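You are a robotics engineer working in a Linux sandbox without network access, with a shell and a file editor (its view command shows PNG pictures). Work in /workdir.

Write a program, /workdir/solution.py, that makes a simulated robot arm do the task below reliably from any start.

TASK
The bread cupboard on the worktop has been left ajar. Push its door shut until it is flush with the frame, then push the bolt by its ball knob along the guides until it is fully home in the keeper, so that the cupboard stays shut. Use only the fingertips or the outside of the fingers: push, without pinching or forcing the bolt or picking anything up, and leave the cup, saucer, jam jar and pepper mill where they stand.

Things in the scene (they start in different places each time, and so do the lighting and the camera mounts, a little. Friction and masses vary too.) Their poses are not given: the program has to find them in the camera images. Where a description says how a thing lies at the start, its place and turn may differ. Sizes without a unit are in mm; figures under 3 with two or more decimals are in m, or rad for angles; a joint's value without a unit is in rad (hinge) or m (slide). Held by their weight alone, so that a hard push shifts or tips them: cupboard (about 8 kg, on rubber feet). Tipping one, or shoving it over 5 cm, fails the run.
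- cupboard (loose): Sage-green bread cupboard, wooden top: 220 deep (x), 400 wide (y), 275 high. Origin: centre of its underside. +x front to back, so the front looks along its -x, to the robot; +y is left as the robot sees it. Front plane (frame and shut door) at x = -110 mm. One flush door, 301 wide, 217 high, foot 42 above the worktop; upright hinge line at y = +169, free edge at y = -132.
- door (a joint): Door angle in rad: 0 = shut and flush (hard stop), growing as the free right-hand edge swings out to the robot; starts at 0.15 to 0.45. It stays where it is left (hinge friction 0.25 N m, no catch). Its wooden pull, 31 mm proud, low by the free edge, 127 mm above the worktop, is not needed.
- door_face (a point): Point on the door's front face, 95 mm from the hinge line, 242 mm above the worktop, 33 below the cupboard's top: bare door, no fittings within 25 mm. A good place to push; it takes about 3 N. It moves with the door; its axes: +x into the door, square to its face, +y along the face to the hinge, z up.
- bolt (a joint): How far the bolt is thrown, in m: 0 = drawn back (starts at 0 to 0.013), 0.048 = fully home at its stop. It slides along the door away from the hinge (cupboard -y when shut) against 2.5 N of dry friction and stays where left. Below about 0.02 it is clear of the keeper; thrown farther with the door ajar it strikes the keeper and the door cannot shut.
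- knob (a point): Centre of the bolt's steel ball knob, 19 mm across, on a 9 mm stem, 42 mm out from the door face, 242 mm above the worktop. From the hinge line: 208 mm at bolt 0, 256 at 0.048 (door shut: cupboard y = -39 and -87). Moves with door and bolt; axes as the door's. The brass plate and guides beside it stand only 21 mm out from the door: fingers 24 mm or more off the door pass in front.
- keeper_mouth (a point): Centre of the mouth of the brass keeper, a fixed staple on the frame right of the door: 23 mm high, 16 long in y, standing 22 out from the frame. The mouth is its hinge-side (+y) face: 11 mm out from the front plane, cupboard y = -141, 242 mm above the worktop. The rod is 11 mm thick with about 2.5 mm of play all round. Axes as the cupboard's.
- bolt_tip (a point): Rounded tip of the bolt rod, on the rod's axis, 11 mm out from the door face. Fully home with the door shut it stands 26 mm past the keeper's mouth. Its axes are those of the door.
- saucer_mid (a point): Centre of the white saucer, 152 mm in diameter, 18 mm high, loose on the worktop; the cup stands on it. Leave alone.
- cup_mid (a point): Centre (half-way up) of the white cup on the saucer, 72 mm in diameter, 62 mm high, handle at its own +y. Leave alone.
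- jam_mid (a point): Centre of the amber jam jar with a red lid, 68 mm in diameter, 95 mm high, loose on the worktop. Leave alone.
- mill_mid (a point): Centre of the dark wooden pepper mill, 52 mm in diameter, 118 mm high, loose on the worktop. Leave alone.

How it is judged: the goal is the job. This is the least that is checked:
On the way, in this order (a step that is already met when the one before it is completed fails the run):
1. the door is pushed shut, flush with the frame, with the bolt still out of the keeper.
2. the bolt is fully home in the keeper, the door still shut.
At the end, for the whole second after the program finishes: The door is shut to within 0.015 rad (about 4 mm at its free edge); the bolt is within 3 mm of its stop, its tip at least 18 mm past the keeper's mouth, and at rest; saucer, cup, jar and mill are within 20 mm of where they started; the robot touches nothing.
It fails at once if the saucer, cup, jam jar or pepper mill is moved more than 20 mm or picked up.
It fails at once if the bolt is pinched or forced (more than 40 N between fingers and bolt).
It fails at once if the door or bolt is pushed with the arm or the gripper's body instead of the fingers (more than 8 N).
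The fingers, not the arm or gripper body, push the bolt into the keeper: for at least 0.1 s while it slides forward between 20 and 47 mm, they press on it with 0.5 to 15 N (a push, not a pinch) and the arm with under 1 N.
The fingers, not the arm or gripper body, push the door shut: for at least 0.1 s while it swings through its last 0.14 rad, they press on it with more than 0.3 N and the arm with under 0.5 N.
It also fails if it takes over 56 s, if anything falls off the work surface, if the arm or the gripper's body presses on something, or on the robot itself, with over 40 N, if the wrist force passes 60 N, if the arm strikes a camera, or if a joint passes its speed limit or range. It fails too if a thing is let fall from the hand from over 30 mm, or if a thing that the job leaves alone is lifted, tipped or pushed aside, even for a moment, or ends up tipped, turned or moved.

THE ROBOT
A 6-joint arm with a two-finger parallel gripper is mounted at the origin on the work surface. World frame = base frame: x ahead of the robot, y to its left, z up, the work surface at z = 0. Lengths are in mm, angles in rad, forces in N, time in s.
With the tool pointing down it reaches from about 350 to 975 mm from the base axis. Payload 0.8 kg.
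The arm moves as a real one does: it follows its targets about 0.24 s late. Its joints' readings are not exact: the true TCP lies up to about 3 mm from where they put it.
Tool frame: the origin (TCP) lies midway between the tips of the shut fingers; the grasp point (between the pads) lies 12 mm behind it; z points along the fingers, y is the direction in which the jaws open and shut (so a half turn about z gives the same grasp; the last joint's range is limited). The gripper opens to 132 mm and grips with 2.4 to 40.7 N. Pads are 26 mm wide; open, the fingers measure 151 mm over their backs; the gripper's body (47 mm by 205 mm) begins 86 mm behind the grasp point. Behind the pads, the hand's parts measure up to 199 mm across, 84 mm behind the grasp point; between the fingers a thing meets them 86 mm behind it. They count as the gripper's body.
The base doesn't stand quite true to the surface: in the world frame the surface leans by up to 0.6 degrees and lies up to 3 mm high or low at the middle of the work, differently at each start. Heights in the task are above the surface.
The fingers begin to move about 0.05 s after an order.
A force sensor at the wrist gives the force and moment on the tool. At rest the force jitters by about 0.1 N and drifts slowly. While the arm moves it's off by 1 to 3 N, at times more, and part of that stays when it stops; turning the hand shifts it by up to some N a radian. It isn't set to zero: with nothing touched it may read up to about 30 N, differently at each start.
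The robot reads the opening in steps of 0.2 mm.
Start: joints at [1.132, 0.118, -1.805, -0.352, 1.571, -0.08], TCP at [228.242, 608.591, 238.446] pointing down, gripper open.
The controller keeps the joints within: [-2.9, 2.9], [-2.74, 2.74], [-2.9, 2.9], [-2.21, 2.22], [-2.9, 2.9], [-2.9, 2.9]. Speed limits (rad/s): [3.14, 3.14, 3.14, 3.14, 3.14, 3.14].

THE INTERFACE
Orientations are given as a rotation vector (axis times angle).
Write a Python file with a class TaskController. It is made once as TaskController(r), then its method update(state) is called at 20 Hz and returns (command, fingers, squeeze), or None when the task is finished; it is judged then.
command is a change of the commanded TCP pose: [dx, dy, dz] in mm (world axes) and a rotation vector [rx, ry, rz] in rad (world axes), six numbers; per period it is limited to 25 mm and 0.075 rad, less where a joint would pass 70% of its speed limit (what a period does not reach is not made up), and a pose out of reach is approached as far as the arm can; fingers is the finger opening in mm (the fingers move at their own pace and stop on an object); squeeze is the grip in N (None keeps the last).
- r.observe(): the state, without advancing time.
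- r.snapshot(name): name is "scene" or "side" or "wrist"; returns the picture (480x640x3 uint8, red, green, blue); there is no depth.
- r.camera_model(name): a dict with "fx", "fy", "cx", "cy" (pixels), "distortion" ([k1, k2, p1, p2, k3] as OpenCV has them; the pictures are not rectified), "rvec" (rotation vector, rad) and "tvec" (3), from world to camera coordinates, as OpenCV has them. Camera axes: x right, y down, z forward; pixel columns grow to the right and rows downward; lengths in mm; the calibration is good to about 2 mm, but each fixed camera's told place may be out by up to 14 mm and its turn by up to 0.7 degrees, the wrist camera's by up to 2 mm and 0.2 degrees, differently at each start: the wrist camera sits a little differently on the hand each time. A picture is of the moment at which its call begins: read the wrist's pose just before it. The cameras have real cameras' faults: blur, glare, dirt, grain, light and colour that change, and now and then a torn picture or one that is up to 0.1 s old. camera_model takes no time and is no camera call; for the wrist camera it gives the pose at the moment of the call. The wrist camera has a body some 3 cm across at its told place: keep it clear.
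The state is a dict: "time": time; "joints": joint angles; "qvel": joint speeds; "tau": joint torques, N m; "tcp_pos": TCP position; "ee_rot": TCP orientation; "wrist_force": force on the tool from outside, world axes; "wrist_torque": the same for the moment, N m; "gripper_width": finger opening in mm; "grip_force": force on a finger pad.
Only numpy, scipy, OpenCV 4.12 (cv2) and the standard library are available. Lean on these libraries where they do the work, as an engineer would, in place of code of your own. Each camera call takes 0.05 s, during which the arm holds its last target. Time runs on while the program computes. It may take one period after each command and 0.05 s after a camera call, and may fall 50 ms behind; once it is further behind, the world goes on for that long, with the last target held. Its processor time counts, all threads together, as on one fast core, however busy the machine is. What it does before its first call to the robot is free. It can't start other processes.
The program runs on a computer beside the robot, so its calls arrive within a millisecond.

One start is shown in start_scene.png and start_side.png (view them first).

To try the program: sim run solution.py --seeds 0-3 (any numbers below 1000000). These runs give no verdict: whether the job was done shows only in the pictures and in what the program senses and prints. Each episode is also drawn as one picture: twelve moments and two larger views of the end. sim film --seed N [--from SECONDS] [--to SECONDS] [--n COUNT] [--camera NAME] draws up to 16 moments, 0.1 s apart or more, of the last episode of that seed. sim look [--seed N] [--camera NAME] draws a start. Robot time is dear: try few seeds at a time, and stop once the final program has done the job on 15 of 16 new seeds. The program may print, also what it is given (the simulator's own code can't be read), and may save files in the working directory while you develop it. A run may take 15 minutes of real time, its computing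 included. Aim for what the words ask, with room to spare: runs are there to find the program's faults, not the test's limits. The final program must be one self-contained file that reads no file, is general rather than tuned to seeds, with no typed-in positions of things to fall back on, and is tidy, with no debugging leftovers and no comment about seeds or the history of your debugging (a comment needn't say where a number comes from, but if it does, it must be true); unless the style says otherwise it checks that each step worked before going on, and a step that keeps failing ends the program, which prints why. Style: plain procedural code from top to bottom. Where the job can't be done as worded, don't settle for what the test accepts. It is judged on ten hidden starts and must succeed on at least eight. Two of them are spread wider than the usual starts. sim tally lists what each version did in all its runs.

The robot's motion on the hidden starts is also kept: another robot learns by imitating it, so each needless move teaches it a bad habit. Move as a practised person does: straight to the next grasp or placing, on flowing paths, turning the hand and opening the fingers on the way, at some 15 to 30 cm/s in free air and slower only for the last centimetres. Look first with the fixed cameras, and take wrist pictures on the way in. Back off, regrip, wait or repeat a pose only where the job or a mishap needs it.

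View /workdir/start_scene.png

View /workdir/start_side.png

```bash
cd /workdir; ls -la; sim --help; sim run --help; sim look --help; sim film --help; nproc; python3 -V
```

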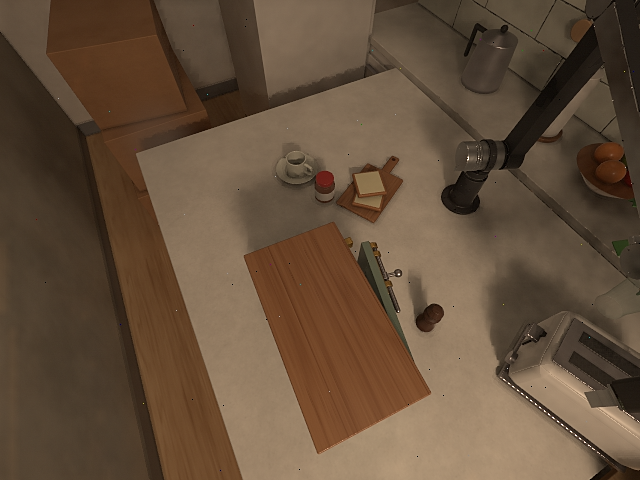

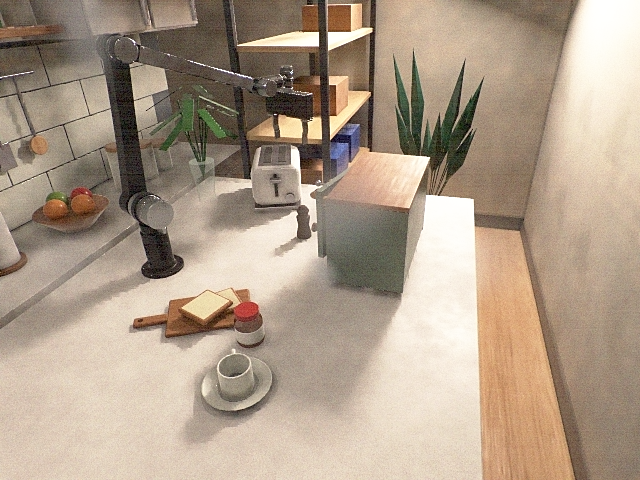

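```text
total 952
drwxr-xr-x  3 agent agent   4096 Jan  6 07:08 .
drwxr-xr-x 23 root  root    4096 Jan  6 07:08 ..
drwxr-xr-x  2 agent agent   4096 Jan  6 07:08 pics
-rw-r--r--  1 agent agent 356521 Jan  1  1970 start_scene.png
-rw-r--r--  1 agent agent 600011 Jan  1  1970 start_side.png
usage: sim [-h] {run,look,film,tally} ...

positional arguments:
  {run,look,film,tally}

options:
  -h, --help            show this help message and exit
usage: sim run [-h] [--seeds SEEDS] [--film] program

positional arguments:
  program

options:
  -h, --help     show this help message and exit
  --seeds SEEDS
  --film
usage: sim look [-h] [--seed SEED] [--camera CAMERA]

options:
  -h, --help       show this help message and exit
  --seed SEED
  --camera CAMERA
usage: sim film [-h] [--seed SEED] [--from START] [--to STOP] [--n N]
                [--camera CAMERA]

options:
  -h, --help       show this help message and exit
  --seed SEED
  --from START
  --to STOP
  --n N
  --camera CAMERA
4
Python 3.13.15
```

```bash
cd /workdir; for s in 0 1 2; do sim look --seed $s; done; sim look --seed 0 --camera wrist; ls pics; sim tally; python3 -c "import matplotlib; print('mpl')"; pip list 2>/dev/null
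```

```text
picture: /workdir/pics/look_1.png
picture: /workdir/pics/look_2.png
picture: /workdir/pics/look_3.png
picture: /workdir/pics/look_4.png
look_1.png
look_2.png
look_3.png
look_4.png
no runs yet
Traceback (most recent call last):
  File "<string>", line 1, in <module>
    import matplotlib; print('mpl')
    ^^^^^^^^^^^^^^^^^
ModuleNotFoundError: No module named 'matplotlib'
```

View /workdir/pics/look_1.png

View /workdir/pics/look_2.png

View /workdir/pics/look_3.png

View /workdir/pics/look_4.png

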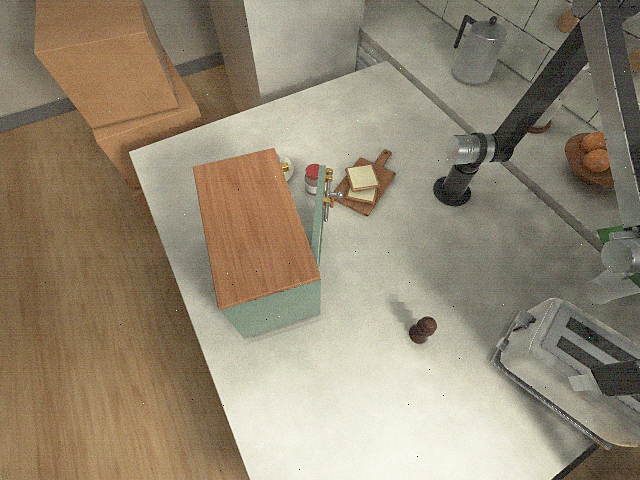

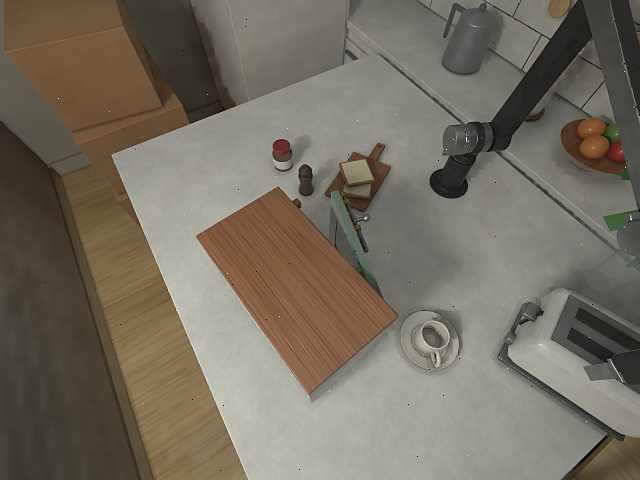

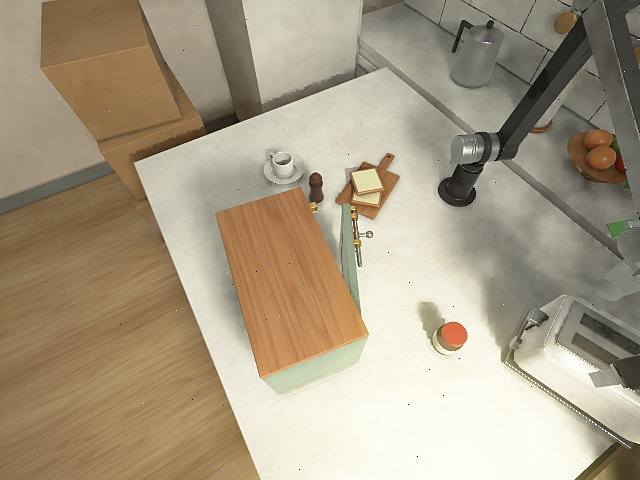

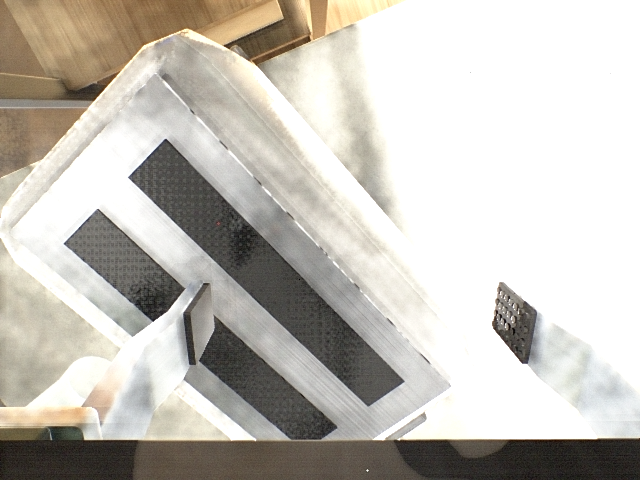

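```bash
cd /workdir; mkdir -p d; cat > probe.py <<'E'
import numpy as np, cv2, pickle, time, os
class TaskController:
    def __init__(s, r):
        s.r=r
        st=r.observe()
        d={'st':st}
        for n in ('scene','side','wrist'):
            d[n]=(r.camera_model(n), r.snapshot(n))
        print(st)
        for n in ('scene','side','wrist'): print(n,d[n][0])
        k=int(abs(d['scene'][0]['tvec'][0])*1000)
        pickle.dump(d,open(f'/workdir/d/p_{k}.pkl','wb'))
    def update(s,st): return None
E
sim run probe.py --seeds 0-7; ls d pics
```

```text
seed 0: ran (1.45 s)
  peaks (forces smoothed over 0.04 s; joint_speed as a share of its limit): {'wrist_N': 0.6, 'joint_speed': 0.01}
  printed:
    {'time': 0.0, 'joints': array([ 1.13310878,  0.12566172, -1.80560885, -0.33668876,  1.57295403,
           -0.08005245]), 'qvel': array([ 4.27004864e-05, -9.81874538e-03,  2.96130908e-02, -3.87654745e-02,
            3.98720936e-03, -1.38550591e-03]), 'tau': array([-8.16500774e-03, -1.21871352e+01,  1.41518557e+01, -1.76617401e+00,
           -3.28944054e-03,  7.07508512e-03]), 'tcp_pos': array([225.67332018, 605.66604399, 230.50457252]), 'ee_rot': array([ 2.57272335,  1.78501273, -0.03389529]), 'wrist_force': array([ 2.59228615,  4.89299933, -8.19007232]), 'wrist_torque': array([ 0.12524498, -0.15575958, -0.05243034]), 'grip_force': 0.0, 'gripper_width': 132.258}
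    scene {'fx': 328.79999999999995, 'fy': 328.79999999999995, 'cx': 319.5, 'cy': 239.5, 'distortion': array([-0.0076,  0.0103,  0.    ,  0.    ,  0.    ]), 'rvec': array([ 0.73749013,  2.81241795, -0.7288657 ]), 'tvec': array([ 453.61138783, -162.5395402 , 1168.65677962])}
    side {'fx': 431.4, 'fy': 430.9333333333333, 'cx': 329.1466666666667, 'cy': 240.1, 'distortion': array([-5.457e-02,  6.415e-02,  2.800e-04, -1.000e-05, -2.073e-02]), 'rvec': array([ 2.07044235,  0.28263336, -0.15685181]), 'tvec': array([-533.678107  ,   66.71695536, 1339.67930106])}
    wrist {'fx': 391.39, 'fy': 390.83, 'cx': 319.61, 'cy': 235.37, 'distortion': array([-5.494e-02,  6.203e-02,  2.200e-04, -4.000e-05, -2.105e-02]), 'rvec': array([-2.78602997,  0.50357393,  0.08625089]), 'tvec': array([ 16.97929981, 574.67986542, 603.02051546])}
seed 1: ran (1.45 s)
  peaks (forces smoothed over 0.04 s; joint_speed as a share of its limit): {'wrist_N': 1.19, 'joint_speed': 0.01}
  printed:
    {'time': 0.0, 'joints': array([ 1.1375914 ,  0.11819516, -1.81740047, -0.33781503,  1.57399379,
           -0.08002132]), 'qvel': array([-0.0015907 , -0.01131044,  0.03761142, -0.03991226,  0.00360424,
           -0.00075111]), 'tau': array([-9.42958103e-02, -1.80206334e+01,  1.06061376e+01, -1.71992363e+00,
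            1.35693759e-02,  1.64686530e-02]), 'tcp_pos': array([220.79913285, 602.58093507, 228.5149869 ]), 'ee_rot': array([ 2.5680835 ,  1.79024072, -0.03899545]), 'wrist_force': array([ 0.70395664, -4.72836194, -2.11364021]), 'wrist_torque': array([-0.0447461 ,  0.02371082, -0.05366359]), 'grip_force': 0.0, 'gripper_width': 132.258}
    scene {'fx': 328.79999999999995, 'fy': 328.79999999999995, 'cx': 319.5, 'cy': 239.5, 'distortion': array([-0.0076,  0.0103,  0.    ,  0.    ,  0.    ]), 'rvec': array([ 0.79343115,  2.79061712, -0.72827261]), 'tvec': array([ 449.4266135 , -196.52686375, 1128.41600119])}
    side {'fx': 431.4, 'fy': 430.9333333333333, 'cx': 329.1466666666667, 'cy': 240.1, 'distortion': array([-5.457e-02,  6.415e-02,  2.800e-04, -1.000e-05, -2.073e-02]), 'rvec': array([ 2.10096648,  0.23923113, -0.18522152]), 'tvec': array([-536.26865026,   83.66662577, 1337.58137657])}
    wrist {'fx': 391.39, 'fy': 390.83, 'cx': 319.61, 'cy': 235.37, 'distortion': array([-5.494e-02,  6.203e-02,  2.200e-04, -4.000e-05, -2.105e-02]), 'rvec': array([-2.78075308,  0.49589087,  0.08919587]), 'tvec': array([ 18.12744433, 567.56279955, 601.69528535])}
seed 2: ran (1.45 s)
  peaks (forces smoothed over 0.04 s; joint_speed as a share of its limit): {'wrist_N': 0.03, 'joint_speed': 0.0}
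  printed:
    {'time': 0.0, 'joints': array([ 1.13193623,  0.11821858, -1.80553141, -0.33703427,  1.57201777,
           -0.08007242]), 'qvel': array([ 0.000586  , -0.0025558 ,  0.00584541, -0.00103739,  0.00068096,
           -0.00264304]), 'tau': array([ 1.41194449e-02, -1.91989438e+01,  1.50902689e+01, -1.79494139e+00,
           -1.52658688e-03, -1.27257306e-02]), 'tcp_pos': array([226.54559562, 605.23694837, 235.39926861]), 'ee_rot': array([ 2.57641232,  1.78540399, -0.0225399 ]), 'wrist_force': array([-0.19461758, -1.74940864, -7.04545708]), 'wrist_torque': array([ 0.06246417,  0.09626713, -0.02427792]), 'grip_force': 0.0, 'gripper_width': 132.258}
    scene {'fx': 328.79999999999995, 'fy': 328.79999999999995, 'cx': 319.5, 'cy': 239.5, 'distortion': array([-0.0076,  0.0103,  0.    ,  0.    ,  0.    ]), 'rvec': array([ 0.76961938,  2.80698108, -0.76634332]), 'tvec': array([ 468.89217682, -179.90495109, 1153.87190418])}
    side {'fx': 431.4, 'fy': 430.9333333333333, 'cx': 329.1466666666667, 'cy': 240.1, 'distortion': array([-5.457e-02,  6.415e-02,  2.800e-04, -1.000e-05, -2.073e-02]), 'rvec': array([ 2.11328319,  0.28818856, -0.13207579]), 'tvec': array([-556.16342245,   44.49634169, 1335.23314385])}
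    wrist {'fx': 391.39, 'fy': 390.83, 'cx': 319.61, 'cy': 235.37, 'distortion': array([-5.494e-02,  6.203e-02,  2.200e-04, -4.000e-05, -2.105e-02]), 'rvec': array([-2.79317248,  0.50677806,  0.08220033]), 'tvec': array([ 16.25850745, 576.38822907, 603.54455431])}
seed 3: ran (1.45 s)
  peaks (forces smoothed over 0.04 s; joint_speed as a share of its limit): {'wrist_N': 2.81, 'joint_speed': 0.04}
  printed:
    {'time': 0.0, 'joints': array([ 1.12691123,  0.12516107, -1.8162325 , -0.33881949,  1.56593356,
           -0.08019216]), 'qvel': array([-2.00486528e-03, -2.52618743e-02,  9.48548750e-02, -9.92655386e-02,
            3.05180625e-02,  2.31712564e-05]), 'tau': array([ 1.22378200e-01, -1.21960318e+01,  1.04239090e+01, -1.73208754e+00,
            8.82774385e-03, -2.52338766e-03]), 'tcp_pos': array([229.26813314, 600.14912132, 224.90131082]), 'ee_rot': array([ 2.56973768,  1.77163001, -0.03916561]), 'wrist_force': array([2.32889648, 0.03737278, 0.30877731]), 'wrist_torque': array([-0.00485003, -0.03061454, -0.00923528]), 'grip_force': 0.0, 'gripper_width': 132.258}
    scene {'fx': 328.79999999999995, 'fy': 328.79999999999995, 'cx': 319.5, 'cy': 239.5, 'distortion': array([-0.0076,  0.0103,  0.    ,  0.    ,  0.    ]), 'rvec': array([ 0.77964242,  2.81647721, -0.75588924]), 'tvec': array([ 474.78880365, -183.79001196, 1144.56577225])}
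    side {'fx': 431.4, 'fy': 430.9333333333333, 'cx': 329.1466666666667, 'cy': 240.1, 'distortion': array([-5.457e-02,  6.415e-02,  2.800e-04, -1.000e-05, -2.073e-02]), 'rvec': array([ 2.09270194,  0.28828673, -0.13845562]), 'tvec': array([-529.42926223,   54.92529234, 1303.88404456])}
    wrist {'fx': 391.39, 'fy': 390.83, 'cx': 319.61, 'cy': 235.37, 'distortion': array([-5.494e-02,  6.203e-02,  2.200e-04, -4.000e-05, -2.105e-02]), 'rvec': array([-2.76747517,  0.50997273,  0.08300061]), 'tvec': array([ 14.15154154, 564.73193796, 601.72133153])}
seed 4: ran (1.45 s)
  peaks (forces smoothed over 0.04 s; joint_speed as a share of its limit): {'wrist_N': 0.6, 'joint_speed': 0.01}
  printed:
    {'time': 0.0, 'joints': array([ 1.13561155,  0.12563121, -1.80561982, -0.33664476,  1.57516163,
           -0.07998702]), 'qvel': array([-8.14755569e-05, -8.24569207e-03,  3.15155973e-02, -3.90107546e-02,
            2.77876101e-03,  4.32317725e-04]), 'tau': array([-6.57020443e-02, -1.21136681e+01,  1.41971078e+01, -1.76330350e+00,
           -1.73647307e-02, -9.68088713e-03]), 'tcp_pos': array([223.68717858, 606.43029541, 230.51251575]), 'ee_rot': array([ 2.57208617,  1.78916781, -0.0356699 ]), 'wrist_force': array([-5.84910216, -0.531723  , -1.74482716]), 'wrist_torque': array([ 0.00588183,  0.17855338, -0.0591433 ]), 'grip_force': 0.0, 'gripper_width': 132.258}
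    scene {'fx': 328.79999999999995, 'fy': 328.79999999999995, 'cx': 319.5, 'cy': 239.5, 'distortion': array([-0.0076,  0.0103,  0.    ,  0.    ,  0.    ]), 'rvec': array([ 0.81807904,  2.75951368, -0.78037394]), 'tvec': array([ 421.29268658, -178.56694635, 1187.33837284])}
    side {'fx': 431.4, 'fy': 430.9333333333333, 'cx': 329.1466666666667, 'cy': 240.1, 'distortion': array([-5.457e-02,  6.415e-02,  2.800e-04, -1.000e-05, -2.073e-02]), 'rvec': array([ 2.08157173,  0.31456901, -0.19188767]), 'tvec': array([-495.72508195,   68.52721254, 1393.29649304])}
    wrist {'fx': 391.39, 'fy': 390.83, 'cx': 319.61, 'cy': 235.37, 'distortion': array([-5.494e-02,  6.203e-02,  2.200e-04, -4.000e-05, -2.105e-02]), 'rvec': array([-2.78714957,  0.49982454,  0.08873588]), 'tvec': array([ 18.06401313, 574.79780873, 602.9396256 ])}
seed 5: ran (1.45 s)
  peaks (forces smoothed over 0.04 s; joint_speed as a share of its limit): {'wrist_N': 0.03, 'joint_speed': 0.0}
  printed:
    {'time': 0.0, 'joints': array([ 1.13294187,  0.11820887, -1.80553987, -0.33705231,  1.57432566,
           -0.08006996]), 'qvel': array([ 0.00097462, -0.00112033,  0.00478316, -0.0029261 ,  0.00422942,
           -0.00135519]), 'tau': array([-1.85686402e-02, -1.92550027e+01,  1.50657500e+01, -1.77828311e+00,
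           -2.22100831e-02,  8.21979354e-03]), 'tcp_pos': array([225.45355963, 605.69141044, 235.40462168]), 'ee_rot': array([ 2.57716333,  1.78780354, -0.02434113]), 'wrist_force': array([ 1.08249888, -5.74161788, -1.13610534]), 'wrist_torque': array([-0.34830982, -0.11536134,  0.24117611]), 'grip_force': 0.0, 'gripper_width': 132.258}
    scene {'fx': 328.79999999999995, 'fy': 328.79999999999995, 'cx': 319.5, 'cy': 239.5, 'distortion': array([-0.0076,  0.0103,  0.    ,  0.    ,  0.    ]), 'rvec': array([ 0.66998138,  2.8335055 , -0.74634762]), 'tvec': array([ 499.90839872, -137.23207158, 1141.39824165])}
    side {'fx': 431.4, 'fy': 430.9333333333333, 'cx': 329.1466666666667, 'cy': 240.1, 'distortion': array([-5.457e-02,  6.415e-02,  2.800e-04, -1.000e-05, -2.073e-02]), 'rvec': array([ 2.07439093,  0.24922342, -0.16915336]), 'tvec': array([-518.28453096,  106.08799631, 1333.99554982])}
    wrist {'fx': 391.39, 'fy': 390.83, 'cx': 319.61, 'cy': 235.37, 'distortion': array([-5.494e-02,  6.203e-02,  2.200e-04, -4.000e-05, -2.105e-02]), 'rvec': array([-2.79399863,  0.5050074 ,  0.08528326]), 'tvec': array([ 17.4106983 , 576.51313539, 603.44756865])}
seed 6: ran (1.45 s)
  peaks (forces smoothed over 0.04 s; joint_speed as a share of its limit): {'wrist_N': 2.81, 'joint_speed': 0.04}
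  printed:
    {'time': 0.0, 'joints': array([ 1.13747991,  0.12511791, -1.81626966, -0.33909416,  1.57431669,
           -0.079992  ]), 'qvel': array([ 0.00115474, -0.02544696,  0.09377636, -0.1005584 , -0.00904303,
           -0.00033159]), 'tau': array([-9.88749814e-02, -1.20785962e+01,  1.04637702e+01, -1.74156299e+00,
            1.28933735e-02,  7.90662276e-03]), 'tcp_pos': array([221.17316463, 603.39746917, 224.94832452]), 'ee_rot': array([ 2.56651254,  1.78885363, -0.04532131]), 'wrist_force': array([-2.51723544,  6.53972536,  0.72060123]), 'wrist_torque': array([0.16761675, 0.05270676, 0.0410459 ]), 'grip_force': 0.0, 'gripper_width': 132.258}
    scene {'fx': 328.79999999999995, 'fy': 328.79999999999995, 'cx': 319.5, 'cy': 239.5, 'distortion': array([-0.0076,  0.0103,  0.    ,  0.    ,  0.    ]), 'rvec': array([ 0.76441959,  2.81322145, -0.7263704 ]), 'tvec': array([ 459.69796194, -188.22184187, 1160.99818866])}
    side {'fx': 431.4, 'fy': 430.9333333333333, 'cx': 329.1466666666667, 'cy': 240.1, 'distortion': array([-5.457e-02,  6.415e-02,  2.800e-04, -1.000e-05, -2.073e-02]), 'rvec': array([ 2.06674642,  0.31745512, -0.1486514 ]), 'tvec': array([-529.53271268,   73.64987025, 1345.22854289])}
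    wrist {'fx': 391.39, 'fy': 390.83, 'cx': 319.61, 'cy': 235.37, 'distortion': array([-5.494e-02,  6.203e-02,  2.200e-04, -4.000e-05, -2.105e-02]), 'rvec': array([-2.77227862,  0.49422568,  0.09284975]), 'tvec': array([ 18.55571151, 565.32531003, 601.28681143])}
seed 7: ran (1.45 s)
  peaks (forces smoothed over 0.04 s; joint_speed as a share of its limit): {'wrist_N': 0.03, 'joint_speed': 0.0}
  printed:
    {'time': 0.0, 'joints': array([ 1.13092094,  0.11821705, -1.80553937, -0.33706208,  1.56999671,
           -0.08012005]), 'qvel': array([ 0.00067164, -0.00190253,  0.00503736, -0.00106534,  0.00146098,
           -0.00190452]), 'tau': array([ 4.60814874e-02, -1.92341700e+01,  1.50631702e+01, -1.75211162e+00,
           -1.50285176e-02, -2.45941380e-02]), 'tcp_pos': array([227.58443161, 604.81053305, 235.39983146]), 'ee_rot': array([ 2.57584828,  1.78319959, -0.02091647]), 'wrist_force': array([ 1.3800117 , -4.58762802,  0.4973637 ]), 'wrist_torque': array([-0.09142727, -0.03268891, -0.00411283]), 'grip_force': 0.0, 'gripper_width': 132.258}
    scene {'fx': 328.79999999999995, 'fy': 328.79999999999995, 'cx': 319.5, 'cy': 239.5, 'distortion': array([-0.0076,  0.0103,  0.    ,  0.    ,  0.    ]), 'rvec': array([ 0.75447079,  2.82003463, -0.75513001]), 'tvec': array([ 464.89736361, -164.37230231, 1117.1613161 ])}
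    side {'fx': 431.4, 'fy': 430.9333333333333, 'cx': 329.1466666666667, 'cy': 240.1, 'distortion': array([-5.457e-02,  6.415e-02,  2.800e-04, -1.000e-05, -2.073e-02]), 'rvec': array([ 2.09367982,  0.24958622, -0.16992386]), 'tvec': array([-513.79134778,   80.4705307 , 1345.71850531])}
    wrist {'fx': 391.39, 'fy': 390.83, 'cx': 319.61, 'cy': 235.37, 'distortion': array([-5.494e-02,  6.203e-02,  2.200e-04, -4.000e-05, -2.105e-02]), 'rvec': array([-2.79245378,  0.5084518 ,  0.0796003 ]), 'tvec': array([ 15.27004292, 576.29109526, 603.62036426])}
8 run
d:
p_421292.pkl
p_449426.pkl
p_453611.pkl
p_459697.pkl
p_464897.pkl
p_468892.pkl
p_474788.pkl
p_499908.pkl

pics:
look_1.png
look_2.png
look_3.png
look_4.png
```

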